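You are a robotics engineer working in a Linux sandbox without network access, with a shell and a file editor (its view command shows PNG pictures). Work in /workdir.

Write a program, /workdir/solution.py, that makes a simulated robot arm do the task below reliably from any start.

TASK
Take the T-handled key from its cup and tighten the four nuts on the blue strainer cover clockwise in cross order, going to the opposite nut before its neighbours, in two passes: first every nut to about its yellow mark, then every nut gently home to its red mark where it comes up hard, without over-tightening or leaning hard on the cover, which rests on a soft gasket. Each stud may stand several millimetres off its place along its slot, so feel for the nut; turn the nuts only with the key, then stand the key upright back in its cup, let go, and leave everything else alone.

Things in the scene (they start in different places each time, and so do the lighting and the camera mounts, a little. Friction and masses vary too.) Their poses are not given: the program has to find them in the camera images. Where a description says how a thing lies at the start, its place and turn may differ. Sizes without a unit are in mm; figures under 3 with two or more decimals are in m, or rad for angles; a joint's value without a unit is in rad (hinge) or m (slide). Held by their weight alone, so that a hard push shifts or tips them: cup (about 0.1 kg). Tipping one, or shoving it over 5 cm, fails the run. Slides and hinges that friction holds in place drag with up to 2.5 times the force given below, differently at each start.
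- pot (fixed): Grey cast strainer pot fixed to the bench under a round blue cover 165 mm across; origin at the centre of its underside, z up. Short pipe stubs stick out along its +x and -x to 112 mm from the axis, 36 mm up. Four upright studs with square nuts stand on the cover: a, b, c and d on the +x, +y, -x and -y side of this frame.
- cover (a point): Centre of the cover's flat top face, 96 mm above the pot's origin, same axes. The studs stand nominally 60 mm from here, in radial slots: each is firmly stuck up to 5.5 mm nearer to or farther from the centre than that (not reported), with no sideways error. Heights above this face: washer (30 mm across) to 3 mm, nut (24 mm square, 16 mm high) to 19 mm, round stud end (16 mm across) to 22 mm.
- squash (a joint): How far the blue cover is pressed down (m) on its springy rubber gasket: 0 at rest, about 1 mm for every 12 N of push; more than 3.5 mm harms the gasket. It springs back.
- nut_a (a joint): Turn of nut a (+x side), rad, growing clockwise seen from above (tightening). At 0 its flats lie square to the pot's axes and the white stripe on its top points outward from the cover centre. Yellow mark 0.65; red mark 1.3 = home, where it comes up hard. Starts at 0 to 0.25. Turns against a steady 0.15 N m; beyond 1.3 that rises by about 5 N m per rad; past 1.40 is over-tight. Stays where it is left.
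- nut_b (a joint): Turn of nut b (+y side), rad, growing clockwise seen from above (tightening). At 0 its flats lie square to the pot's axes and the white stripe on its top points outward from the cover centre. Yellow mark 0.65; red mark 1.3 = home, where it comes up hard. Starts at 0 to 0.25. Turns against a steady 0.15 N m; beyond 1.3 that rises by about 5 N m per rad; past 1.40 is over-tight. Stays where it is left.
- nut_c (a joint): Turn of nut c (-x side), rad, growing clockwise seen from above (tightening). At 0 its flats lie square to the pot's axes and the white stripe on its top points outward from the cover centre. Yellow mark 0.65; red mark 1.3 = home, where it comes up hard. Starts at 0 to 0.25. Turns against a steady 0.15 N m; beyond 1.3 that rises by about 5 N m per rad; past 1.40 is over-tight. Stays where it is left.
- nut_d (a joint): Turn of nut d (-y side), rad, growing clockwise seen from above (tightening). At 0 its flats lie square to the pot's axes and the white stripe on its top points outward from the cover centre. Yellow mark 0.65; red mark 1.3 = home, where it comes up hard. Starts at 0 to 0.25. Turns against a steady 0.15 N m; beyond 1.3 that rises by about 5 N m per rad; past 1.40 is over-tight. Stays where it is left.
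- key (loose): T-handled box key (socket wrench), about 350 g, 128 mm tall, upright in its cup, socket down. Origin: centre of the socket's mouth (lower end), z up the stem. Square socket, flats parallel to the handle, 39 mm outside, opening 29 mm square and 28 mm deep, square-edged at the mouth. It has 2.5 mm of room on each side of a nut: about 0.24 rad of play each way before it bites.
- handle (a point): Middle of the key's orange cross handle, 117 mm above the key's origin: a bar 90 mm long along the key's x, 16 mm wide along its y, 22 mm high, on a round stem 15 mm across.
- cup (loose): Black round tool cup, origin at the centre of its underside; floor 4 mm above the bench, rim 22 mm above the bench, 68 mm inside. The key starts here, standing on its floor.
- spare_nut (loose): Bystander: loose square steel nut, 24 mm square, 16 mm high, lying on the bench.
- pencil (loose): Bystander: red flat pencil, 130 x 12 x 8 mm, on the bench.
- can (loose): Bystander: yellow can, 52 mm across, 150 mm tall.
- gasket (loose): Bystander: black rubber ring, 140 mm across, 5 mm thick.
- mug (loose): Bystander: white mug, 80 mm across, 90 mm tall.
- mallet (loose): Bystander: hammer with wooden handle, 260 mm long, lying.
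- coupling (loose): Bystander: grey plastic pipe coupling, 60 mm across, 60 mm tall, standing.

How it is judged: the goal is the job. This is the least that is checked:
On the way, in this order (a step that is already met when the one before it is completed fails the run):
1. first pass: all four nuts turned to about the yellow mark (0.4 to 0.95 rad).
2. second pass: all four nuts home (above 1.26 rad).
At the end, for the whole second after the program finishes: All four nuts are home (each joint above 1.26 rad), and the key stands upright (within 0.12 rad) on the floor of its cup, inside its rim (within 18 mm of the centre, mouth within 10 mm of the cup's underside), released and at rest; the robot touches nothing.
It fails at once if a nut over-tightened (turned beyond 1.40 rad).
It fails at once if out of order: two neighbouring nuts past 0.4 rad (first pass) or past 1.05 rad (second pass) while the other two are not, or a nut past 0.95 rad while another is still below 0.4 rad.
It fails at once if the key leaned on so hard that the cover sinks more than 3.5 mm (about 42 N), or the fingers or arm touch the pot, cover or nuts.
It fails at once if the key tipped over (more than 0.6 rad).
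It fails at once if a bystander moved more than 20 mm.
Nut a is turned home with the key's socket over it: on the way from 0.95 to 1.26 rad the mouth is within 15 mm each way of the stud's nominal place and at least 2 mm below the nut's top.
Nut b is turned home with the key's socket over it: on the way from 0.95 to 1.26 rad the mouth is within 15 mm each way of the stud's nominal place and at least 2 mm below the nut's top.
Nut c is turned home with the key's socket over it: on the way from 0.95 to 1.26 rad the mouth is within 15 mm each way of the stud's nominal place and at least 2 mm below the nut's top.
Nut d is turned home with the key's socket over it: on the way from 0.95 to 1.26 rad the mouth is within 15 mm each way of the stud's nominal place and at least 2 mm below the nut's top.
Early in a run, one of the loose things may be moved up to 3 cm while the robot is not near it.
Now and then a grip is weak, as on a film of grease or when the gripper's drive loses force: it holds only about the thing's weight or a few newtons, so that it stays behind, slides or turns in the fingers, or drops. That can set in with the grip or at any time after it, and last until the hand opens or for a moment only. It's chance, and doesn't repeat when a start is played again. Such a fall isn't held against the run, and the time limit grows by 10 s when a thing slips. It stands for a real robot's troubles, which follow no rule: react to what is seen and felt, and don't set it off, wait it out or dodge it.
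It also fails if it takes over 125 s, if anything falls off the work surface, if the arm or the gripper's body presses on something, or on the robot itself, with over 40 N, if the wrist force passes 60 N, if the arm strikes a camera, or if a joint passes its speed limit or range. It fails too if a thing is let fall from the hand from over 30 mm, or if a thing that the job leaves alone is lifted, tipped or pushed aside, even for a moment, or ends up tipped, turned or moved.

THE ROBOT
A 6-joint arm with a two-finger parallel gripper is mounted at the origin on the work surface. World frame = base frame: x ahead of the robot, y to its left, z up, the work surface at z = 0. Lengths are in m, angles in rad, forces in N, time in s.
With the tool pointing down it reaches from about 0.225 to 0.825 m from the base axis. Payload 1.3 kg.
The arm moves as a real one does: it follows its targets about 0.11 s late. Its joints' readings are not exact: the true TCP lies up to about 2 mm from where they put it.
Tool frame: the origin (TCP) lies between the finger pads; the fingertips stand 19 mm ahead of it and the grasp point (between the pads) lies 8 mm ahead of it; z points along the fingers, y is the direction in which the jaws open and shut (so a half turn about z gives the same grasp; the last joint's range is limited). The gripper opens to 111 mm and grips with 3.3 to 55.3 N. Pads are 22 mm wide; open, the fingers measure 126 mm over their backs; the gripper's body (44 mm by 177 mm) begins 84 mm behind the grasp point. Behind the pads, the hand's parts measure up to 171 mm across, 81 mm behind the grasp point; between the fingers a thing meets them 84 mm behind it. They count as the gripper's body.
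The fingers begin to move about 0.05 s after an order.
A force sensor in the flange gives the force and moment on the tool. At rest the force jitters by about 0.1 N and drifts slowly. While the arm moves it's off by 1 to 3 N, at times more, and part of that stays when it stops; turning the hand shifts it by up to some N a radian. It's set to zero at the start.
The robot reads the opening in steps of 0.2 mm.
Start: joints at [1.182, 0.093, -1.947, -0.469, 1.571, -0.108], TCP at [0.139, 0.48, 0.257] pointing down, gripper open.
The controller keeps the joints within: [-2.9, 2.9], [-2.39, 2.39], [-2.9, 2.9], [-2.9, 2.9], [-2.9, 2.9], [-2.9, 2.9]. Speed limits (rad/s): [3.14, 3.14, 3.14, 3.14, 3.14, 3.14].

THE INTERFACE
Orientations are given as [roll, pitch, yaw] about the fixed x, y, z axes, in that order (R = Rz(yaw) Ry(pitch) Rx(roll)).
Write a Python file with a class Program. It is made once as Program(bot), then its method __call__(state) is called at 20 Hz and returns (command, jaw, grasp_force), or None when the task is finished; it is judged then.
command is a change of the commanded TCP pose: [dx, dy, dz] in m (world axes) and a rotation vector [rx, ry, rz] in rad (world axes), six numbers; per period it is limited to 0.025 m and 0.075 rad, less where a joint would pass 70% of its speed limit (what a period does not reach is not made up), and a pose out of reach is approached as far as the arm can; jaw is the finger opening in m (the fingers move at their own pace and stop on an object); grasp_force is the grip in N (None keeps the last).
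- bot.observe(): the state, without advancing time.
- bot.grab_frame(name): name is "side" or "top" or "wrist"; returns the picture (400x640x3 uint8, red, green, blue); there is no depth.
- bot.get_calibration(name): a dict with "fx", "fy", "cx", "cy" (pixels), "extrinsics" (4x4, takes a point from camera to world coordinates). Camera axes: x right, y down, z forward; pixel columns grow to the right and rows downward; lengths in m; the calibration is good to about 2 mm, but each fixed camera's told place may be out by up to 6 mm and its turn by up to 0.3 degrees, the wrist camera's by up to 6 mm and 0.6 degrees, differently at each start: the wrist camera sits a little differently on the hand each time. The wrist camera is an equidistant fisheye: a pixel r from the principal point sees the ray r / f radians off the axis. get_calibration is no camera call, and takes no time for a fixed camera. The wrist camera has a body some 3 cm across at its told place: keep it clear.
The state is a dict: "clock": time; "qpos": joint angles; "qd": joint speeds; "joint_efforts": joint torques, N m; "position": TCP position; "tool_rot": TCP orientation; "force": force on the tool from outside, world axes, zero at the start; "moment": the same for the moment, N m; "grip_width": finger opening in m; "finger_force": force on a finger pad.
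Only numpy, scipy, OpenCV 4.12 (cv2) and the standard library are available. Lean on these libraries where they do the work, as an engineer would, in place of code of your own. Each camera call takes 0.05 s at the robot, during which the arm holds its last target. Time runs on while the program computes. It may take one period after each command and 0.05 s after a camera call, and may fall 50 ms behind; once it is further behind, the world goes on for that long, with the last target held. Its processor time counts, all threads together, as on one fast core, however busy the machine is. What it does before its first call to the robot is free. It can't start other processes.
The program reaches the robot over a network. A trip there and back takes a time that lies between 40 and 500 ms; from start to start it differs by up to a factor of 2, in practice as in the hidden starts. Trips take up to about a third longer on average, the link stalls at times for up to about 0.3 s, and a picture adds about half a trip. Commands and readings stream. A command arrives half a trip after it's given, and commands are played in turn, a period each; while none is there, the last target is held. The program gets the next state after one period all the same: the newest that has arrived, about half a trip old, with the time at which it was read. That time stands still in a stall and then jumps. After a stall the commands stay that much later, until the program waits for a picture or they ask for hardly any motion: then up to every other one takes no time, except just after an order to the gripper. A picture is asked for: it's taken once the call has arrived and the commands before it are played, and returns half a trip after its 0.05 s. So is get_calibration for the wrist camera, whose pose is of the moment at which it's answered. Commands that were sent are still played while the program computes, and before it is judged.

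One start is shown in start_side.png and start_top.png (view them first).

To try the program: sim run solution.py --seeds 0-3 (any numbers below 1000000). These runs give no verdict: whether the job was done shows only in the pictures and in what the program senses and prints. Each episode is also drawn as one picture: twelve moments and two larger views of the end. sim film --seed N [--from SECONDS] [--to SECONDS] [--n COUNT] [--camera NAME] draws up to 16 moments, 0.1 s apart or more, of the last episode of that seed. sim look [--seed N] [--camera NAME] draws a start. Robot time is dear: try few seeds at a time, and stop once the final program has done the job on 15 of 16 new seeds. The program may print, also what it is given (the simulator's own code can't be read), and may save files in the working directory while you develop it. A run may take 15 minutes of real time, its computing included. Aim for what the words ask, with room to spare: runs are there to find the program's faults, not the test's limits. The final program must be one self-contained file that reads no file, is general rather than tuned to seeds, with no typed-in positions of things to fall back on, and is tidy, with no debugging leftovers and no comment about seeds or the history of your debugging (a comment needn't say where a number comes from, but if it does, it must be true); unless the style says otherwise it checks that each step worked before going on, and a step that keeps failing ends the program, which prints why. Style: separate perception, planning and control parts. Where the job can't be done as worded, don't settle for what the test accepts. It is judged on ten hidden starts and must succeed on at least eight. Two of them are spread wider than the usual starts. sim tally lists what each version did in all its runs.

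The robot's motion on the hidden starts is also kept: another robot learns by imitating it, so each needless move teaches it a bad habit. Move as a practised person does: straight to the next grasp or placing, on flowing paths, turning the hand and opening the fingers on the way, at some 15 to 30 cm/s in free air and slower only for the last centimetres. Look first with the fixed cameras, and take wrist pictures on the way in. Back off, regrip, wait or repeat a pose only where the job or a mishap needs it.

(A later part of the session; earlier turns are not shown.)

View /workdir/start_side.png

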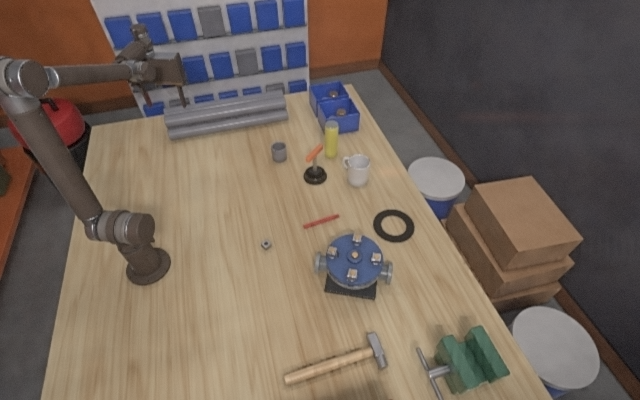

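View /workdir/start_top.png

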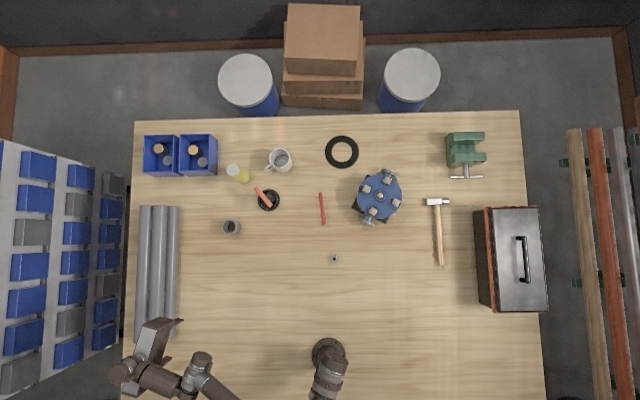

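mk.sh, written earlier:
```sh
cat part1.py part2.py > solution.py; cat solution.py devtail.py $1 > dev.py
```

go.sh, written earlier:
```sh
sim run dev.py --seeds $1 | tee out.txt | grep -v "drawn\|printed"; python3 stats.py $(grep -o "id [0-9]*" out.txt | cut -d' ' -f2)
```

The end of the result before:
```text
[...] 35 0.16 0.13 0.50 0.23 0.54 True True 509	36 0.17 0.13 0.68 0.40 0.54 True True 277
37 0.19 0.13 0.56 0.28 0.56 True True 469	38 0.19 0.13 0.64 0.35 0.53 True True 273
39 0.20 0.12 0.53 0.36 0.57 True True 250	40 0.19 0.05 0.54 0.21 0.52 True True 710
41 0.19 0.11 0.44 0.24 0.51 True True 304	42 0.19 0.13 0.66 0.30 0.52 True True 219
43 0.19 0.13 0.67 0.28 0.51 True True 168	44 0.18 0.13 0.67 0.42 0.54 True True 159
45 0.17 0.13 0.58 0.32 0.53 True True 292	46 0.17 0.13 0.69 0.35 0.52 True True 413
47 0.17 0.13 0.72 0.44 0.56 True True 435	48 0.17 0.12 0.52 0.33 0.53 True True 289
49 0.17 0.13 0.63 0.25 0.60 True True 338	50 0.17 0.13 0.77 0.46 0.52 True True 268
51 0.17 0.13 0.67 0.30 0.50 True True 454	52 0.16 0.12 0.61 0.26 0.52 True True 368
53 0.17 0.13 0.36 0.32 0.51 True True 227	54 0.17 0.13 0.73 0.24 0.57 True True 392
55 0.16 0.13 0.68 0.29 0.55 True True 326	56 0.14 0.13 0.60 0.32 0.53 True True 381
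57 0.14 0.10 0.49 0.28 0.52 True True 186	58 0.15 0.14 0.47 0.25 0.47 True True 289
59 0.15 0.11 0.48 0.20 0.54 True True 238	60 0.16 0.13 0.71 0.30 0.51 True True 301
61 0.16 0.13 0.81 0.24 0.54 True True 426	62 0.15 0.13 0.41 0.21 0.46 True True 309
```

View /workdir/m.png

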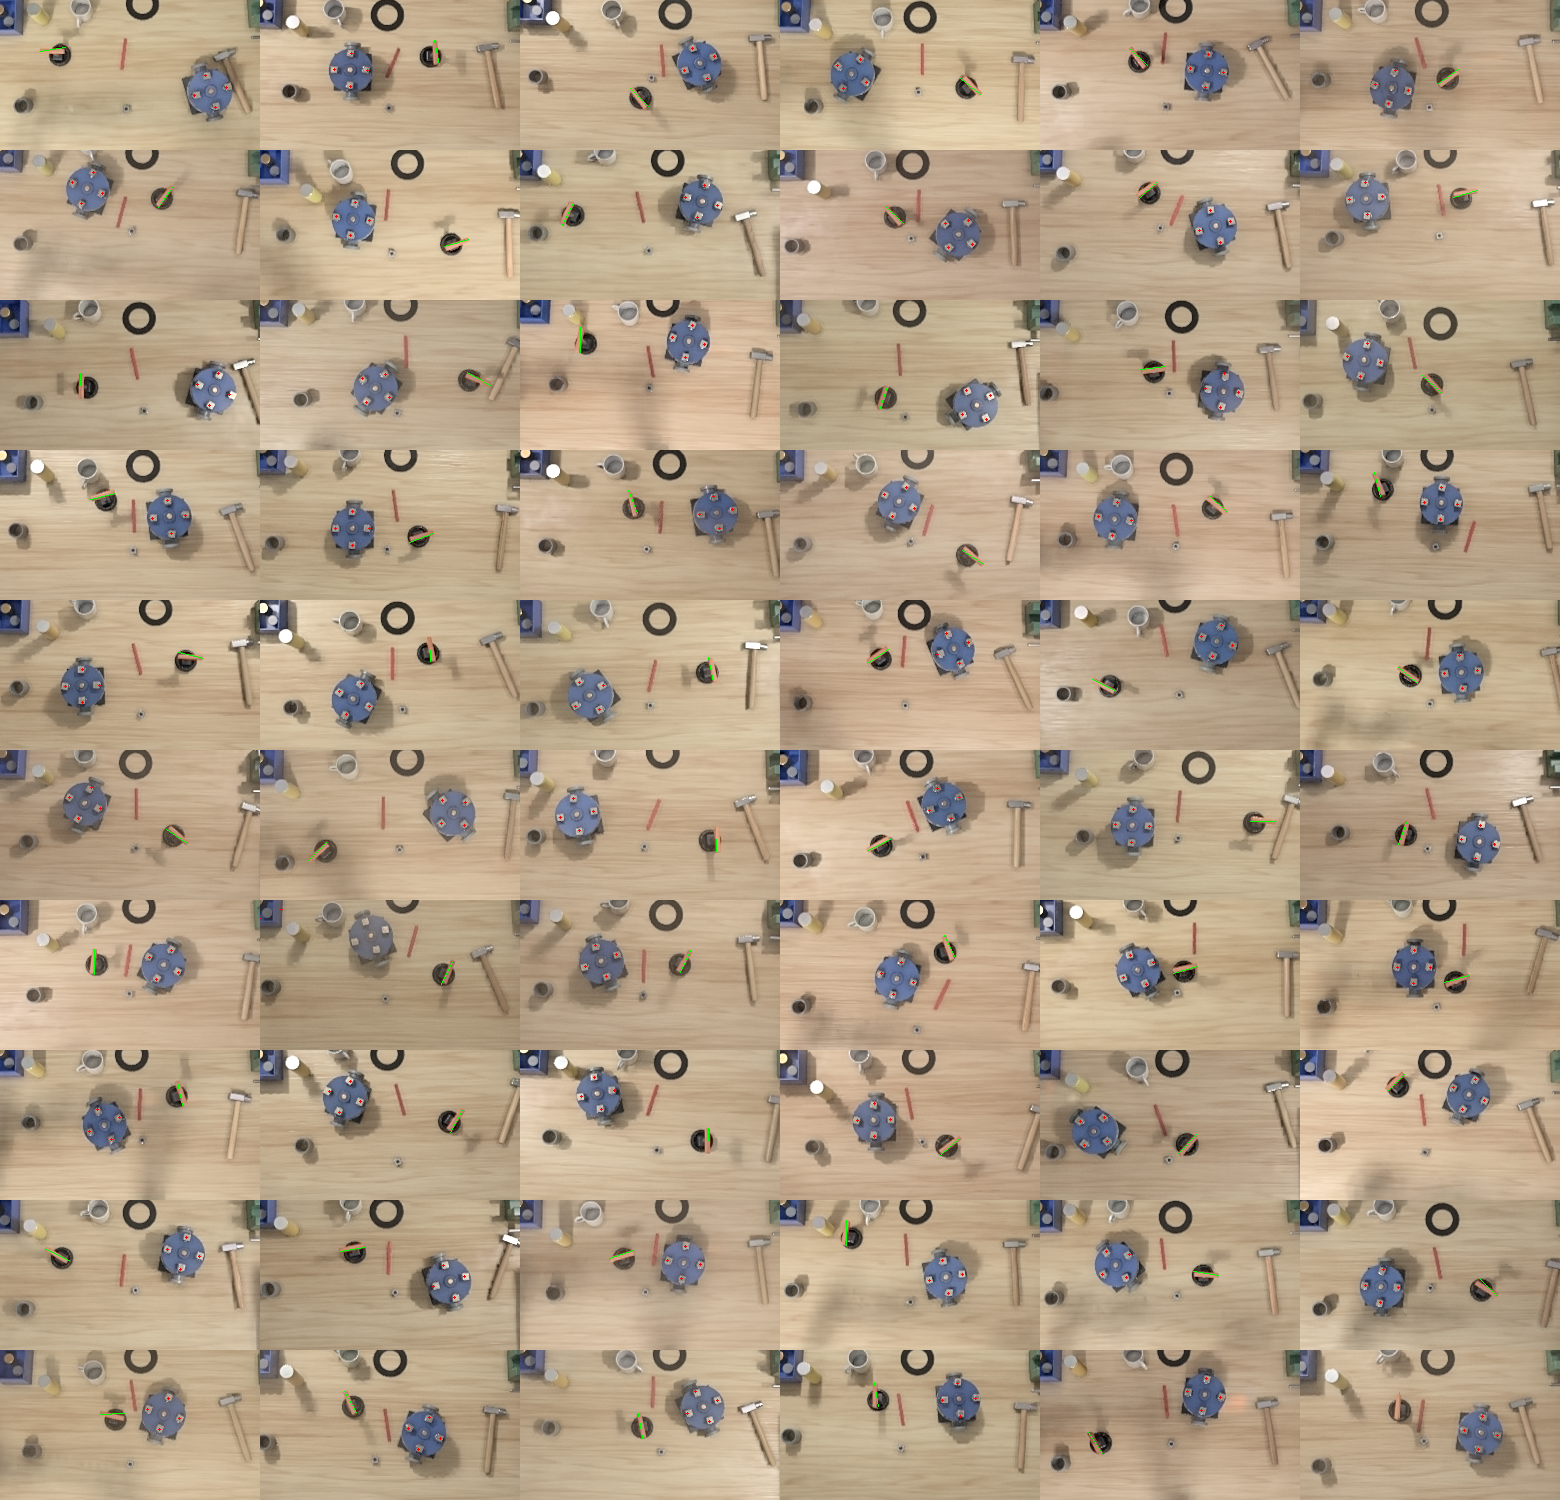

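```bash
cd /workdir; python3 - <<'E'
from ed import Ed
rep=Ed('part1.py')
rep('''    (centre, score), = best_discs(np.clip(blueness(rgb), -0.05, 0.12), points, step, COVER_R, 0.003, 0.014)
    if score < 0.05:''','''    values = blueness(rgb)
    values = np.clip(values - np.percentile(values, 20), 0.05, 0.2) / 0.15     # capped: glare can turn it grey
    (centre, score), = best_discs(values, points, step, COVER_R, 0.003, 0.014)
    if score < 0.35:''')
E
sh mk.sh; python3 t4.py | paste - - 
```

View /workdir/m.png

```text
[ 3.2 -2.3 -0.7  4.3  1.7  0.6]	top [ 450. -284.   96.] [614. 294. 121.]
side [ 458. -302.   96.] [613. 265. 121.]	[-2.1 -3.4 -0.1  3.6 -0.4  3.7]
top [476.  44.  96.] [ 485. -142.  121.]	side [468.  38.  96.] [ 472. -150.  121.]
1 0.17 0.73 0.71 0.38 0.56 True True 589	2 0.16 0.76 0.79 0.48 0.55 True True 319
3 0.18 0.76 0.59 0.43 0.54 True True 251	4 0.18 0.80 0.67 0.39 0.55 True True 429
5 0.19 0.73 0.73 0.35 0.54 True True 252	6 0.21 0.78 0.39 0.19 0.43 True True 205
9 0.21 0.78 0.50 0.26 0.51 True True 286	10 0.20 0.77 0.75 0.32 0.57 True True 379
11 0.19 0.75 0.61 0.25 0.51 True True 483	12 0.19 0.77 0.42 0.28 0.44 True True 240
13 0.19 0.74 0.65 0.31 0.54 True True 273	14 0.21 0.74 0.44 0.23 0.55 True True 362
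15 0.20 0.70 0.73 0.29 0.55 True True 481	16 0.21 0.75 0.48 0.34 0.50 True True 371
17 0.20 0.74 0.73 0.33 0.57 True True 394	18 0.21 0.75 0.52 0.26 0.52 True True 332
19 0.18 0.76 0.65 0.25 0.51 True True 260	20 0.19 0.74 0.50 0.24 0.53 True True 263
21 0.19 0.69 0.62 0.33 0.55 True True 250	22 0.18 0.79 0.72 0.27 0.56 True True 249
23 0.20 0.78 0.45 0.41 0.45 True True 304	24 0.18 0.78 0.49 0.18 0.56 True True 329
25 0.12 0.78 0.47 0.28 0.50 True True 378	26 0.13 0.76 0.63 0.33 0.57 True True 239
27 0.13 0.78 0.78 0.24 0.53 True True 406	28 0.15 0.77 0.71 0.45 0.51 True True 325
29 0.19 0.75 0.58 0.21 0.59 True True 446	30 0.19 0.76 0.66 0.26 0.51 True True 275
31 0.19 0.67 0.57 0.49 0.54 True True 437	32 0.17 0.69 0.77 0.27 0.51 True True 194
33 0.17 0.76 0.43 0.25 0.44 True True 355	34 0.17 0.73 0.35 0.25 0.51 True True 506
35 0.17 0.71 0.50 0.23 0.54 True True 511	36 0.17 0.73 0.68 0.40 0.54 True True 277
37 0.17 0.77 0.56 0.28 0.56 True True 471	38 0.17 0.76 0.64 0.35 0.53 True True 275
39 0.17 0.77 0.53 0.36 0.57 True True 250	40 0.17 0.60 0.54 0.21 0.52 True True 307
41 0.17 0.72 0.44 0.24 0.51 True True 304	42 0.17 0.72 0.66 0.30 0.52 True True 220
43 0.17 0.77 0.67 0.28 0.51 True True 170	44 0.17 0.74 0.67 0.42 0.54 True True 159
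45 0.17 0.76 0.58 0.32 0.53 True True 292	46 0.17 0.71 0.69 0.35 0.52 True True 415
47 0.17 0.72 0.72 0.44 0.56 True True 435	48 0.17 0.78 0.52 0.33 0.53 True True 289
49 0.17 0.67 0.63 0.25 0.60 True True 338	50 0.17 0.74 0.77 0.46 0.52 True True 268
51 0.17 0.75 0.67 0.30 0.50 True True 454	52 0.17 0.74 0.61 0.26 0.52 True True 370
53 0.17 0.81 0.36 0.32 0.51 True True 227	54 0.17 0.76 0.73 0.24 0.57 True True 392
55 0.17 0.75 0.68 0.29 0.55 True True 326	56 0.17 0.75 0.60 0.32 0.53 True True 381
57 0.17 0.78 0.49 0.28 0.52 True True 186	58 0.17 0.76 0.47 0.25 0.47 True True 289
59 0.16 0.75 0.48 0.20 0.54 True True 238	60 0.14 0.77 0.71 0.30 0.51 True True 301
61 0.13 0.74 0.81 0.24 0.54 True True 428	62 0.16 0.76 0.41 0.21 0.46 True True 309
```

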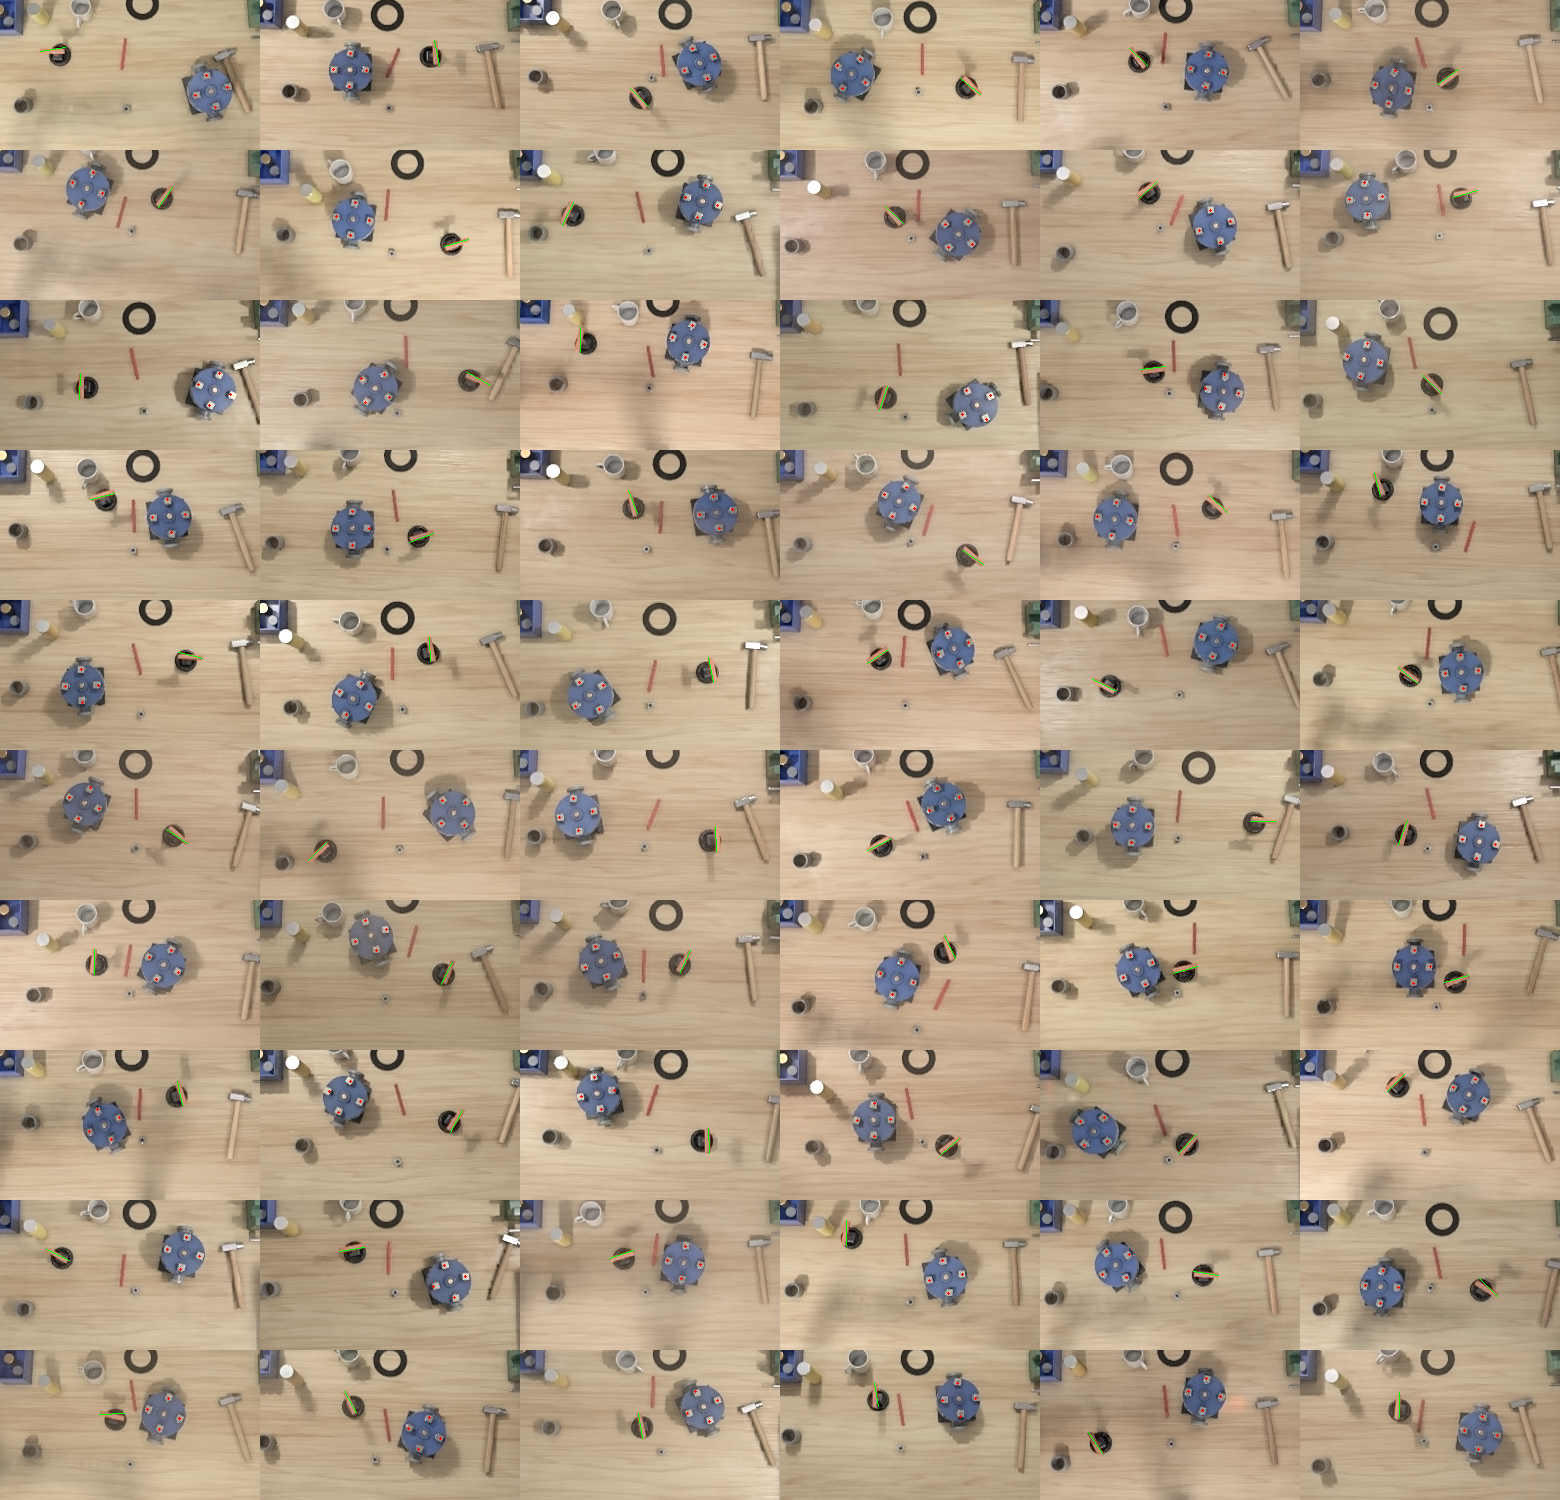

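```bash
cd /workdir; mkdir -p old; mv data/r_* old/; sh mk.sh inj1.py; sh go.sh 6; python3 show.py 45852
```

```text
seed 6: ran (85.67 s, 0.58 s of it while the program computed)
  peaks (forces smoothed over 0.04 s; joint_speed as a share of its limit): {'wrist_N': 11.38, 'joint_speed': 0.59}
    inject lift 7.3
    SLIP t=7.7 w=16.0 f=3.3 [ 0.514 -0.073  0.004 -0.923] with_key/inspect_cover/view_nut/glide
    refind [-0.2, 0.0, -3.3, 0.0, 0.0, 0.0] [-0.5, 0.1, -3.2, 0.7, -17.3, 1.8]
    inject turn1 22.6
    SLIP t=23.0 w=16.4 f=3.4 [ 0.534  0.128  0.103 -0.686] with_key/first_pass/turn_to/turn_towards
    refind [-0.1, 0.0, -3.4, 0.0, 0.0, 0.0] [-0.0, 0.1, -3.1, 1.8, 0.8, -1.6]
    inject aim 33.4
    BLOCKED t=37.9 [ 0.4935  0.2047  0.1129 -0.3979] [-0.38 -0.93] aim [ 0.4908  0.2033  0.1205 -0.3939]
    refind [-0.0, 0.1, -3.1, 2.2, 1.3, -2.2] [-0.2, 0.1, -3.1, 0.3, -12.6, -1.1]
    inject turn2 57.2
    SLIP t=57.6 w=17.2 f=3.5 [ 0.534  0.128  0.104 -1.52 ] with_key/second_pass/turn_until_hard/turn_towards
    refind [0.0, 0.0, -3.5, 0.0, 0.0, 0.0] [0.1, 0.0, -3.8, 0.4, -6.0, -1.0]
    inject aim2 70.6
    id 45852 t 83.5 0:0.26/0.12 1:0.24/0.12 2:0.19/0.12 3:0.03/0.12 0:0.64/0.64 1:0.20/0.24 2:0.60/0.61 0:0.64/0.64 1:0.22/0.24 2:0.61/0.61 3:0.61/0.62 0:0.64/0.64 1:0.60/0.62 3:0.61/0.62 0:1.31/1.34 1:0.58/0.62
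1 run
45852 T 83.5 pics 13 trip~0.32 cupshift [-2.2 -0.7] potshift [-0.4  2.4]
  t 17.7 in 0.18 bite 0.46 max 0.887 run 0.33 pk 0.36 track [0.  1.2] centre-entry [-0.4 -0.3] centre [-58.7  10.2] z 103.1 Fin 0.8 Fturn 3.7 Fz 2.4 Fout 2.3
  t 22.0 in 0.25 bite 0.53 max 0.651 run 0.16 pk 0.18 track [ 0.3 -0.2] centre-entry [-0.6  0.6] centre [56.2 -9. ] z 103.4 Fin 0.6 Fturn 2.6 Fz 1.1 Fout 0.0
  t 27.4 in 0.59 bite 0.67 max 0.921 run 0.37 pk 0.40 track [0.1 0.2] centre-entry [-0.9 -0.1] centre [55.3 -8.8] z 97.9 Fin 0.8 Fturn 4.6 Fz 1.2 Fout 2.5
  t 32.1 in 0.03 bite 0.31 max 0.901 run 0.43 pk 0.45 track [ 0.  -0.6] centre-entry [0.  1.2] centre [ -9.5 -60. ] z 103.1 Fin 0.5 Fturn 3.5 Fz 0.4 Fout 3.6
  t 36.5 in 0.23 bite 0.00 max 0.241 run 0.00 pk 0.01 track [-0.3  1.2] centre-entry [2.9 0.2] centre [15.9 68.3] z 113.1 Fin 6.8 Fturn 2.1 Fz 10.8 Fout 0.6
  t 39.4 in 0.23 bite 0.00 max 0.235 run 0.00 pk 0.01 track [1.  0.2] centre-entry [1.9 0.5] centre [17.4 65.8] z 113.6 Fin 7.1 Fturn 2.3 Fz 11.3 Fout 0.4
  t 44.7 in 0.21 bite 0.50 max 0.900 run 0.40 pk 0.43 track [ 0.4 -0.5] centre-entry [ 0.5 -0.3] centre [11.1 62. ] z 103.1 Fin 0.6 Fturn 4.6 Fz 3.0 Fout 2.8
  t 50.4 in 0.61 bite 0.87 max 1.630 run 0.32 pk 0.60 track [0.2 0. ] centre-entry [ 0.6 -1.5] centre [-58.2   8.7] z 102.8 Fin 0.6 Fturn 6.5 Fz 4.4 Fout 4.6
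  t 56.1 in 0.64 bite 0.92 max 1.444 run 0.37 pk 0.39 track [0.3 0. ] centre-entry [ 1.2 -0.8] centre [56.4 -9.5] z 103.7 Fin 0.6 Fturn 3.5 Fz 2.7 Fout 0.0
  t 62.1 in 1.32 bite 1.38 max 1.619 run 0.38 pk 0.63 track [0.2 0.5] centre-entry [-1.5 -0.4] centre [54.9 -8.8] z 99.0 Fin 0.9 Fturn 6.0 Fz 1.1 Fout 3.8
  t 67.7 in 0.62 bite 0.89 max 1.637 run 0.37 pk 0.67 track [ 0.  -0.1] centre-entry [ 0.4 -0.5] centre [ -9.3 -60.7] z 103.1 Fin 1.0 Fturn 5.6 Fz 2.7 Fout 5.3
  t 73.8 in 0.62 bite 0.90 max 1.641 run 0.38 pk 0.68 track [0.3 0.1] centre-entry [3.4 0.2] centre [ 9.8 62.4] z 102.9 Fin 1.8 Fturn 4.1 Fz 6.6 Fout 3.7
1.6 y/take_picture mnt [-2.1 -1.2  2.8  5.5 -1.3  0.1] jit [-0.  0.  0.] pot [ 478.   134.     0.  -169.5    0.     0.     0.     0. ] key [ 519.   -69.   121.     0.     0.  2181.7] cup [0. 0.] 0.12 0.12 0.12 0.12
5.6 y/take_picture mnt [-2.2 -1.3  2.7  4.7 -0.8  0.2] jit [-0.  -0.   0.2] pot [ 478.   134.     0.  -169.5    0.     0.     0.     0. ] key [ 514.3  -72.9  120.5    0.1   -0.3 -922.7] cup [520.3 -75.3] 0.12 0.12 0.12 0.12
10.5 y/take_picture mnt [-2.1 -1.3  2.6  4.6 -0.9  0.2] jit [-0.  0.  0.] pot [ 478.   134.     0.  -169.5    0.     0.     0.     0. ] key [ 520.7  -70.2  120.1   -5.4  -10.3 -923.3] cup [520.3 -75.3] 0.12 0.12 0.12 0.12
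15.8 r/take_picture mnt [-2.2 -1.1  2.7  6.5  0.1  1.3] jit [ 0.  -0.   0.1] pot [ 477.9  136.3   -0.4 -160.9   -3.2    3.7   -0.5    1.5] key [-0.6  0.1 -3.6  0.9 -3.9  2. ] cup [520.3 -75.8] 0.25 0.24 0.19 0.03
25.6 y/take_picture mnt [-2.2 -1.1  2.7  6.4  0.2  1.3] jit [ 0. -0.  0.] pot [ 477.9  136.3   -0.4 -160.9   -3.2    3.7   -0.5    1.5] key [ 533.7  127.7  214.3   -1.5  -13.2 -747.6] cup [520.3 -75.8] 0.25 0.24 0.61 0.03
31.2 r/take_picture mnt [-2.5 -1.1  2.8  6.3  1.9  0.8] jit [ 0.1 -0.2  0.1] pot [ 477.7  136.5   -0.5 -158.9   -3.2    3.7   -0.6    1.5] key [-0.   0.1 -3.1  2.2  1.3 -2.2] cup [520.  -75.9] 0.64 0.24 0.61 0.03
42.8 r/take_picture mnt [-2.3 -1.2  2.7  5.3  0.8  1.2] jit [-0.1  0.4 -0.1] pot [ 477.7  136.3   -0.3 -159.7   -3.2    3.8   -0.5    1.4] key [ -0.2   0.1  -3.   -0.4 -13.6  -0.3] cup [520.1 -75.6] 0.64 0.22 0.61 0.62
48.7 r/take_picture mnt [-2.3 -1.2  2.7  5.1  0.7  1.1] jit [0.  0.  0.2] pot [ 477.6  136.3   -0.5 -159.7   -3.1    3.8   -0.5    1.4] key [ -0.1   0.1  -3.   -0.2 -10.7  -0.8] cup [520.1 -75.6] 0.64 0.62 0.61 0.62
60.3 y/take_picture mnt [-2.3 -1.2  2.7  5.1  0.7  1.1] jit [0. 0. 0.] pot [ 477.6  136.3   -0.5 -159.7   -3.1    3.8   -0.5    1.4] key [  533.8   128.    215.1    -5.8    -7.2 -1479.8] cup [520.1 -75.6] 1.03 0.62 1.35 0.62
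66.9 r/take_picture mnt [-2.4 -1.3  2.6  4.5  1.   0.8] jit [ 0.1 -0.3  0. ] pot [ 477.6  136.4   -0.4 -159.2   -3.2    3.7   -0.5    1.4] key [ 0.1  0.  -3.8  0.7 -6.4 -1.3] cup [520.  -75.5] 1.34 0.62 1.35 0.62
80.2 k/take_picture mnt [-2.4 -1.3  2.7  4.6  1.   0.8] jit [ 0.   0.  -0.1] pot [ 477.6  136.4   -0.4 -159.2   -3.2    3.7   -0.5    1.4] key [ 0.1  0.  -3.9  0.7 -6.5 -1.3] cup [518.1 -76. ] 1.34 1.36 1.35 1.36
84.1 k/take_picture mnt [-2.4 -1.3  2.7  4.6  1.   0.8] jit [-0.  -0.  -0.1] pot [ 477.6  136.4   -0.4 -159.2   -3.2    3.7   -0.5    1.4] key [  520.4   -76.2   122.6     0.      0.2 -1560. ] cup [518.1 -76. ] 1.34 1.36 1.35 1.36
0.0 with_key/fetch_key/find_key/glide; 4.9 with_key/fetch_key/find_key/look/hold; 5.0 with_key/fetch_key/glide; 6.7 with_key/fetch_key/hold_until; 7.3 with_key/inspect_cover/view_nut/glide; 7.7 with_key/let_go/let_go/brake; 7.9 with_key/let_go/let_go/lower_into_cup/stand_key/lower; 8.5 with_key/let_go/let_go/open_fingers/hold; 8.7 with_key/fetch_key/find_key/glide; 9.7 with_key/fetch_key/find_key/look/hold; 9.9 with_key/fetch_key/glide; 11.6 with_key/fetch_key/hold_until; 12.2 with_key/inspect_cover/view_nut/glide; 14.9 with_key/inspect_cover/look_at_cover/look/hold; 15.2 with_key/first_pass/seat/move_over/glide; 16.7 with_key/first_pass/seat/lower; 17.9 with_key/first_pass/turn_to/turn_towards; 18.9 with_key/first_pass/seat/move_over/glide; 21.0 with_key/first_pass/seat/lower; 22.2 with_key/first_pass/turn_to/turn_towards; 23.0 with_key/let_go/let_go/stand_key/lower; 23.6 with_key/let_go/let_go/open_fingers/hold; 23.8 with_key/fetch_key/find_key/glide; 24.8 with_key/fetch_key/find_key/look/hold; 24.9 with_key/fetch_key/glide; 26.8 with_key/fetch_key/hold_until; 27.4 with_key/first_pass/turn_to/turn_towards; 28.2 with_key/first_pass/seat/move_over/glide; 30.4 with_key/first_pass/seat/look_at_cover/look/hold; 30.7 with_key/first_pass/seat/lower; 32.3 with_key/first_pass/turn_to/turn_towards; 33.4 with_key/first_pass/seat/move_over/glide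; 35.6 with_key/first_pass/seat/lower; 36.7 with_key/first_pass/seat/glide; 37.3 with_key/first_pass/seat/hold_until; 37.9 with_key/first_pass/seat/glide; 38.3 with_key/first_pass/seat/hold_until; 38.6 with_key/first_pass/seat/lower; 39.6 with_key/first_pass/seat/glide; 40.2 with_key/first_pass/seat/hold_until; 40.9 with_key/first_pass/seat/view_nut/glide; 41.9 with_key/first_pass/seat/look_at_cover/look/hold; 42.2 with_key/first_pass/seat/move_over/glide; 43.6 with_key/first_pass/seat/lower; 44.9 with_key/first_pass/turn_to/turn_towards; 45.8 with_key/check_first_pass/move_over/glide; 47.9 with_key/check_first_pass/look_at_cover/look/hold; 48.2 with_key/second_pass/seat/move_over/glide; 49.4 with_key/second_pass/seat/lower; 50.5 with_key/second_pass/turn_until_hard/turn_towards; 53.0 with_key/second_pass/seat/move_over/glide; 55.1 with_key/second_pass/seat/lower; 56.2 with_key/second_pass/turn_until_hard/turn_towards; 57.6 with_key/let_go/let_go/stand_key/lower; 58.3 with_key/let_go/let_go/open_fingers/hold; 58.5 with_key/fetch_key/find_key/glide; 59.6 with_key/fetch_key/find_key/look/hold; 59.7 with_key/fetch_key/glide; 61.5 with_key/fetch_key/hold_until; 62.1 with_key/second_pass/turn_until_hard/turn_towards; 63.8 with_key/second_pass/seat/move_over/glide; 66.1 with_key/second_pass/seat/look_at_cover/look/hold; 66.4 with_key/second_pass/seat/lower; 67.9 with_key/second_pass/turn_until_hard/turn_towards; 70.6 with_key/second_pass/seat/move_over/glide; 72.8 with_key/second_pass/seat/lower; 74.0 with_key/second_pass/turn_until_hard/turn_towards; 76.6 with_key/put_key_back/glide; 79.5 with_key/put_key_back/look/hold; 79.6 with_key/put_key_back/lower_into_cup/glide; 81.1 with_key/put_key_back/lower_into_cup/stand_key/lower; 82.3 with_key/put_key_back/open_fingers/hold; 82.5 with_key/put_key_back/glide; 83.5 ;
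```

```bash
cd /workdir; python3 - <<'E'
import pickle,numpy as np
log=pickle.load(open('data/r_45852.pkl','rb'))[0]
for l in log:
    q=abs(l[1]['qd'])
    if q.max()>1.35: print('%.2f'%l[1]['clock'],l[0][-30:],l[1]['qd'].round(2))
from ed import Ed
rep=Ed('part1.py')
rep('''        self.reset(self.KEY, key + [*slides[slide], 0, pitches[pitch], 0],
                   [0.0015, 0.0003, 0.002 if slid else 0.0007, 0.003, 0.01, 0.004])
        self.fit(self.trace_held_key)
        self.mark_clear()
''','''        if slid or abs(pitches[pitch]) > 0.015:
            self.reset(self.KEY, key + [*slides[slide], 0, pitches[pitch], 0],
                       [0.0015, 0.0003, 0.002 if slid else 0.0007, 0.003, 0.01, 0.004])
            self.fit(self.trace_held_key)
            self.mark_clear()
''')
rep=Ed('part2.py')
rep.between("    def move_over","    def seat(",'''    def move_over(self, nut, stop):
        """Hop to just above a nut, arriving at rest or sinking on."""
        arm = self.arm
        x, y, _ = self.axis(nut)
        yaw = self.key_yaw(self.scene.nut_turn[nut])
        low = arm.place[2] < NUT_Z
        if low or np.linalg.norm(arm.place[:2] - (x, y)) > 0.004:
            height = CARRY_Z if arm.place[2] < CUP_RIM else HOP_Z if low else max(arm.place[2], HOP_Z - 0.004)
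            way = [(x, y, height, yaw, HOP), (x, y, HOVER_Z + 0.004, yaw, SLOW), (x, y, HOVER_Z, yaw, FEEL)]
            yield from arm.glide(self.way_up(height) + way, 0.0 if stop else FEEL)

''')
rep("HOVER_Z, HOP_Z, CARRY_Z, SEATED_Z = 0.128,","HOVER_Z, HOP_Z, CARRY_Z, SEATED_Z = 0.126,")
rep("return [(x, y, max(z, height), yaw, HOP)]","return [(x, y, height, yaw, HOP)] if z < height - 0.002 else []")
rep('''            way = self.way_up(HOP_Z) if not self.over_cup() else self.way_up(0.08)
            yaw = way[-1][3]
            yield from arm.glide([*way, (*scene.cup[:2], max(way[-1][2], CARRY_Z), yaw, FAST), (*scene.cup[:2], 0.105, yaw, HOP)])
''','''            x, y, _ = scene.cup
            way = [] if self.over_cup() else self.way_up(HOP_Z if arm.place[2] > CUP_RIM else CARRY_Z)
            yaw = way[-1][3] if way else arm.place[3]
            way += [] if self.over_cup() else [(x, y, CARRY_Z, yaw, FAST)]
            yield from arm.glide([*way, (x, y, 0.105, yaw, HOP)])
''')
rep("hand = hand_pose(self.readings[loads[:, 2].argmax() - len(loads)])","hand = hand_pose(self.readings[(loads[:, 2] > 0.4 * loads[:, 2].max()).argmax() - len(loads)])")
rep("0.0035 * towards_nut","0.004 * towards_nut")
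rep('''    def wrist_correction''','''    def catch_up(self):
        """At rest: if the controller has cut a command short, go on from where the hand really is."""
        hand = hand_pose(self.state)
        if abs(hand - self.sent)[:3, 3].max() > 0.005 or abs(hand - self.sent)[:3, :3].max() > 0.025:
            self.target = self.sent = hand
            self.steer(self.tip)

    def wrist_correction''')
rep('''        yield from self.arm.hold(settle)
        self.take_picture()
''','''        yield from self.arm.hold(settle)
        self.take_picture()
        self.arm.catch_up()
''')
rep("yield from self.look(0.0)","yield from self.look(0.15)")
rep=Ed('devtail.py')
rep("_rt=Scene","""_cu=Arm.catch_up
def _u(s):
    d=hand_pose(s.state)-s.sent; s.errs=getattr(s,'errs',[])+['%.1f/%.0f'%(abs(d[:3,3]).max()*1e3,abs(d[:3,:3]).max()*1e3)]; _cu(s)
Arm.catch_up=_u
_rt=Scene""")
rep("*getattr(sc,'reads',[]))","*getattr(sc,'reads',[]),'| rest err',*getattr(s.arm,'errs',[]))")
rep=Ed('stats.py')
rep("        print('  t%5.1f","        A.append((run,ang.max(),tq.max()-run,np.linalg.norm(M[a+1,:2]-C[a+1,:2])*1e3,np.abs(c-M[a+1,:2]).max()*1e3,np.linalg.norm(f[:,:2],axis=1).max(),f[:,2].max()))\n        if V: print('  t%5.1f")
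rep("for i in sys.argv[1:]:","V='-v' in sys.argv\nfor i in [a for a in sys.argv[1:] if a!='-v']:\n    A=[]")
rep.s+="""    if A:
        A=np.array(A); print('    n',len(A),'key angles',' '.join('%.2f'%v for v in A[:,1]),'| run %.2f-%.2f over %.2f track %.1f entry-off %.1f Flat %.1f Fz %.1f'%(A[:,0].min(),A[:,0].max(),*A[:,2:].max(0)))
"""
rep("V='-v'","V='-v'")
E
sh mk.sh; sh go.sh 41; sh go.sh 44-45;  sh go.sh 0-1
```

```text
seed 41: ran (57.45 s, 0.26 s of it while the program computed)
  peaks (forces smoothed over 0.04 s; joint_speed as a share of its limit): {'wrist_N': 7.46, 'joint_speed': 0.4}
    id 42072 t 55.4 0:0.11/0.12 1:0.16/0.12 2:0.24/0.12 3:0.25/0.12 0:0.63/0.62 1:0.63/0.62 3:0.63/0.62 | rest err 0.1/1 0.7/2 0.6/4 0.2/1 0.3/1
1 run
42072 T 55.4 pics 7 trip~0.30 cupshift [-1.4 -0.4] potshift [ 0.7 -0. ]
    n 8 key angles 0.91 0.90 0.90 0.90 1.61 1.61 1.62 1.62 | run 0.19-0.27 over 0.30 track 0.4 entry-off 1.7 Flat 3.6 Fz 4.0
seed 44: ran (53.53 s, 0.24 s of it while the program computed)
  peaks (forces smoothed over 0.04 s; joint_speed as a share of its limit): {'wrist_N': 7.09, 'joint_speed': 0.38}
    id 44964 t 51.6583 0:0.24/0.12 1:0.22/0.12 2:-0.00/0.12 3:0.21/0.12 0:0.63/0.62 1:0.63/0.62 2:0.61/0.62 | rest err 0.1/1 1.4/3 0.9/1 0.3/2 0.4/1
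seed 45: ran (55.96 s, 0.31 s of it while the program computed)
  peaks (forces smoothed over 0.04 s; joint_speed as a share of its limit): {'wrist_N': 6.82, 'joint_speed': 0.4}
    id 43053 t 53.9667 0:0.15/0.12 1:0.27/0.12 2:0.12/0.12 3:0.22/0.12 0:0.59/0.62 1:0.63/0.62 2:0.61/0.62 | rest err 0.1/1 0.8/2 0.3/1 0.2/1 0.3/1
2 run
44964 T 51.7 pics 7 trip~0.21 cupshift [ 0.7 -3.2] potshift [-0.2  0.4]
    n 8 key angles 0.91 0.90 0.90 0.90 1.61 1.62 1.63 1.61 | run 0.20-0.33 over 0.26 track 1.2 entry-off 1.6 Flat 3.0 Fz 2.8
43053 T 54.0 pics 7 trip~0.28 cupshift [ 2.3 -2.1] potshift [-0.7 -0.4]
    n 8 key angles 0.89 0.90 0.90 0.90 1.63 1.62 1.62 1.63 | run 0.28-0.39 over 0.29 track 0.8 entry-off 2.3 Flat 4.4 Fz 3.5
seed 0: ran (58.46 s, 0.28 s of it while the program computed)
  peaks (forces smoothed over 0.04 s; joint_speed as a share of its limit): {'wrist_N': 7.6, 'joint_speed': 0.43}
    id 43827 t 56.3333 0:0.01/0.12 1:0.21/0.12 2:0.05/0.12 3:0.21/0.12 0:0.62/0.62 1:0.63/0.62 2:0.64/0.62 | rest err 0.1/1 0.7/2 0.9/1 0.6/2 0.3/1
seed 1: ran (61.33 s, 0.26 s of it while the program computed)
  peaks (forces smoothed over 0.04 s; joint_speed as a share of its limit): {'wrist_N': 6.38, 'joint_speed': 0.42}
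    id 41987 t 59.2917 0:0.21/0.12 1:0.09/0.12 2:0.12/0.12 3:0.04/0.12 0:0.61/0.62 1:0.61/0.61 3:0.60/0.61 | rest err 0.2/1 1.1/2 0.8/3 1.6/3 0.3/1
2 run
43827 T 56.3 pics 7 trip~0.34 cupshift [-0.4 -3.1] potshift [-0.5  0.5]
    n 8 key angles 0.91 0.90 0.90 0.90 1.62 1.62 1.61 1.61 | run 0.15-0.21 over 0.25 track 2.3 entry-off 2.1 Flat 7.8 Fz 3.1
41987 T 59.3 pics 7 trip~0.32 cupshift [ 2.4 -5.5] potshift [-0.5 -0.3]
    n 8 key angles 0.90 0.90 0.89 0.89 1.64 1.63 1.63 1.63 | run 0.25-0.34 over 0.30 track 1.9 entry-off 1.5 Flat 5.4 Fz 1.4
```

```bash
cd /workdir; python3 stats.py -v 43827 43053 41987| cut -c1-175; cat > prof.py <<'E'
import pickle,sys,numpy as np,cv2
rows=[]
for i in sys.argv[1:]:
    log=pickle.load(open(f'data/r_{i}.pkl','rb'))[0]
    t=np.array([l[1]['clock'] for l in log]); k=np.r_[True,np.diff(t)>0]; t=t[k]; P=np.array([l[1]['position'] for l in log])[k]; Y=np.unwrap([l[1]['tool_rot'][2] for l in log])[k]
    v=np.linalg.norm(np.diff(P,axis=0),axis=1)/np.diff(t); w=abs(np.diff(Y))/np.diff(t); im=np.full((330,1800,3),255,np.uint8)
    for s in range(0,62,5): cv2.line(im,(s*29,0),(s*29,330),(220,220,220)); cv2.putText(im,str(s),(s*29,12),0,.4,(0,0,0))
    for y,c in ((v*800,(255,0,0)),(w*100,(0,160,0)),((P[1:,2]-.1)*1500,(0,0,255))): cv2.polylines(im,[np.c_[t[1:]*29,325-y].astype(np.int32)],False,c)
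    print(i,'still %.1f s of %.1f'%(np.diff(t)[(v<.004)&(w<.03)].sum()+t[1],t[-1])); rows.append(im)
cv2.imwrite('m.png',np.vstack(rows))
E
python3 prof.py 43827 43053
```

View /workdir/m.png

```text
43827 T 56.3 pics 7 trip~0.34 cupshift [-0.4 -3.1] potshift [-0.5  0.5]
  t 12.4 in 0.20 bite 0.50 max 0.909 run 0.21 pk 0.24 track [ 0.4 -0.2] centre-entry [-0.6 -0.3] centre [-25.5 -49.4] z 103.0 Fin 0.6 Fturn 4.8 Fz 1.3 Fout 4.4
  t 16.6 in 0.20 bite 0.46 max 0.904 run 0.17 pk 0.20 track [ 0.4 -0.6] centre-entry [-1.1 -0.3] centre [27.  49.9] z 102.6 Fin 0.6 Fturn 4.7 Fz 1.3 Fout 3.8
  t 20.7 in 0.01 bite 0.27 max 0.899 run 0.15 pk 0.18 track [ 0.1 -2.3] centre-entry [-0.4  2.1] centre [ 53.5 -29.2] z 102.9 Fin 0.6 Fturn 5.8 Fz 1.6 Fout 5.0
  t 25.3 in 0.04 bite 0.31 max 0.898 run 0.18 pk 0.21 track [ 0. -0.] centre-entry [-0.4 -1.1] centre [-52.3  26.4] z 102.8 Fin 0.6 Fturn 5.4 Fz 1.3 Fout 5.3
  t 30.4 in 0.63 bite 0.92 max 1.620 run 0.21 pk 0.47 track [-0.1 -0. ] centre-entry [0.6 0.3] centre [-25.4 -48.7] z 103.0 Fin 1.0 Fturn 7.8 Fz 3.1 Fout 7.4
  t 36.1 in 0.62 bite 0.92 max 1.616 run 0.18 pk 0.43 track [0.2 0.6] centre-entry [ 0.3 -0.6] centre [27.  50.4] z 102.9 Fin 0.7 Fturn 7.0 Fz 1.9 Fout 6.2
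  t 41.6 in 0.62 bite 0.92 max 1.610 run 0.15 pk 0.38 track [0.2 0.1] centre-entry [ 0.3 -0. ] centre [ 53.5 -28.5] z 103.0 Fin 0.6 Fturn 7.7 Fz 2.9 Fout 7.3
  t 47.1 in 0.62 bite 0.92 max 1.613 run 0.18 pk 0.43 track [-0.   0.5] centre-entry [ 0.7 -0.5] centre [-52.1  26.9] z 103.0 Fin 0.5 Fturn 7.4 Fz 2.9 Fout 6.5
    n 8 key angles 0.91 0.90 0.90 0.90 1.62 1.62 1.61 1.61 | run 0.15-0.21 over 0.25 track 2.3 entry-off 2.1 Flat 7.8 Fz 3.1
43053 T 54.0 pics 7 trip~0.28 cupshift [ 2.3 -2.1] potshift [-0.7 -0.4]
  t 11.7 in 0.22 bite 0.48 max 0.885 run 0.33 pk 0.35 track [ 0.2 -0.8] centre-entry [-0.1 -1. ] centre [  0.8 -56.6] z 103.4 Fin 0.6 Fturn 2.7 Fz 1.4 Fout 1.7
  t 15.7 in 0.25 bite 0.53 max 0.903 run 0.30 pk 0.32 track [ 0.3 -0.3] centre-entry [-0.3 -2.2] centre [ 0.7 59.6] z 102.9 Fin 0.7 Fturn 2.7 Fz 1.1 Fout 1.4
  t 19.6 in 0.14 bite 0.43 max 0.900 run 0.30 pk 0.31 track [0.3 0.2] centre-entry [-0.2 -2. ] centre [64.9 -1.5] z 103.1 Fin 0.9 Fturn 2.3 Fz 1.2 Fout 1.8
  t 23.8 in 0.11 bite 0.40 max 0.900 run 0.39 pk 0.40 track [0.1 0.1] centre-entry [ 0.2 -2.3] centre [-54.3  -1.7] z 103.3 Fin 0.8 Fturn 3.3 Fz 1.2 Fout 2.9
  t 28.6 in 0.60 bite 0.88 max 1.631 run 0.31 pk 0.61 track [0.  0.4] centre-entry [0.6 0.1] centre [  0.7 -56.4] z 103.1 Fin 0.5 Fturn 3.5 Fz 3.5 Fout 3.3
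  t 34.1 in 0.62 bite 0.90 max 1.623 run 0.29 pk 0.54 track [0.2 0.5] centre-entry [0.3 0.2] centre [ 0.4 59.9] z 103.2 Fin 0.6 Fturn 4.0 Fz 3.1 Fout 2.8
  t 39.5 in 0.62 bite 0.91 max 1.625 run 0.28 pk 0.54 track [0.3 0. ] centre-entry [0.2 0.6] centre [64.6 -1.2] z 103.2 Fin 0.8 Fturn 3.4 Fz 2.2 Fout 2.7
  t 45.0 in 0.62 bite 0.90 max 1.635 run 0.37 pk 0.63 track [0.1 0.1] centre-entry [0.4 0.6] centre [-54.5  -1.4] z 103.2 Fin 0.7 Fturn 4.4 Fz 2.9 Fout 3.0
    n 8 key angles 0.89 0.90 0.90 0.90 1.63 1.62 1.62 1.63 | run 0.28-0.39 over 0.29 track 0.8 entry-off 2.3 Flat 4.4 Fz 3.5
41987 T 59.3 pics 7 trip~0.32 cupshift [ 2.4 -5.5] potshift [-0.5 -0.3]
  t 13.5 in 0.11 bite 0.42 max 0.897 run 0.34 pk 0.37 track [1.1 0.6] centre-entry [-1.5 -0.9] centre [-55.7 -13.3] z 103.1 Fin 0.7 Fturn 3.8 Fz 0.7 Fout 3.3
  t 17.7 in 0.20 bite 0.47 max 0.904 run 0.25 pk 0.30 track [ 0.2 -0.3] centre-entry [-0.9 -0.2] centre [57.3 13.6] z 102.8 Fin 0.6 Fturn 3.5 Fz 1.1 Fout 3.0
  t 21.8 in 0.04 bite 0.30 max 0.890 run 0.27 pk 0.32 track [ 0.2 -0.1] centre-entry [-0.5 -0. ] centre [ 14.8 -61. ] z 103.1 Fin 0.7 Fturn 4.1 Fz 0.8 Fout 3.6
  t 26.1 in 0.08 bite 0.35 max 0.892 run 0.32 pk 0.34 track [0.4 0.4] centre-entry [-1.1 -1. ] centre [-13.3  55. ] z 102.9 Fin 0.9 Fturn 4.3 Fz 0.7 Fout 3.5
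  t 31.1 in 0.62 bite 0.88 max 1.637 run 0.32 pk 0.60 track [0. 0.] centre-entry [1.1 1. ] centre [-55.1 -12.6] z 103.0 Fin 0.6 Fturn 4.7 Fz 1.4 Fout 4.3
  t 37.0 in 0.62 bite 0.92 max 1.628 run 0.27 pk 0.53 track [ 0.3 -0. ] centre-entry [0.6 1. ] centre [57.7 14.3] z 103.0 Fin 0.7 Fturn 4.9 Fz 0.8 Fout 4.6
  t 42.6 in 0.61 bite 0.88 max 1.630 run 0.26 pk 0.56 track [0.5 0.3] centre-entry [0.5 0.7] centre [ 15.4 -60.3] z 103.0 Fin 1.1 Fturn 4.1 Fz 0.7 Fout 4.7
  t 48.3 in 0.61 bite 0.88 max 1.634 run 0.32 pk 0.59 track [1.1 1.5] centre-entry [-0.2 -0.8] centre [-13.   55.6] z 103.1 Fin 0.8 Fturn 4.9 Fz 1.0 Fout 5.2
    n 8 key angles 0.90 0.90 0.89 0.89 1.64 1.63 1.63 1.63 | run 0.25-0.34 over 0.30 track 1.9 entry-off 1.5 Flat 5.4 Fz 1.4
43827 still 9.9 s of 56.3
43053 still 7.1 s of 54.0
```

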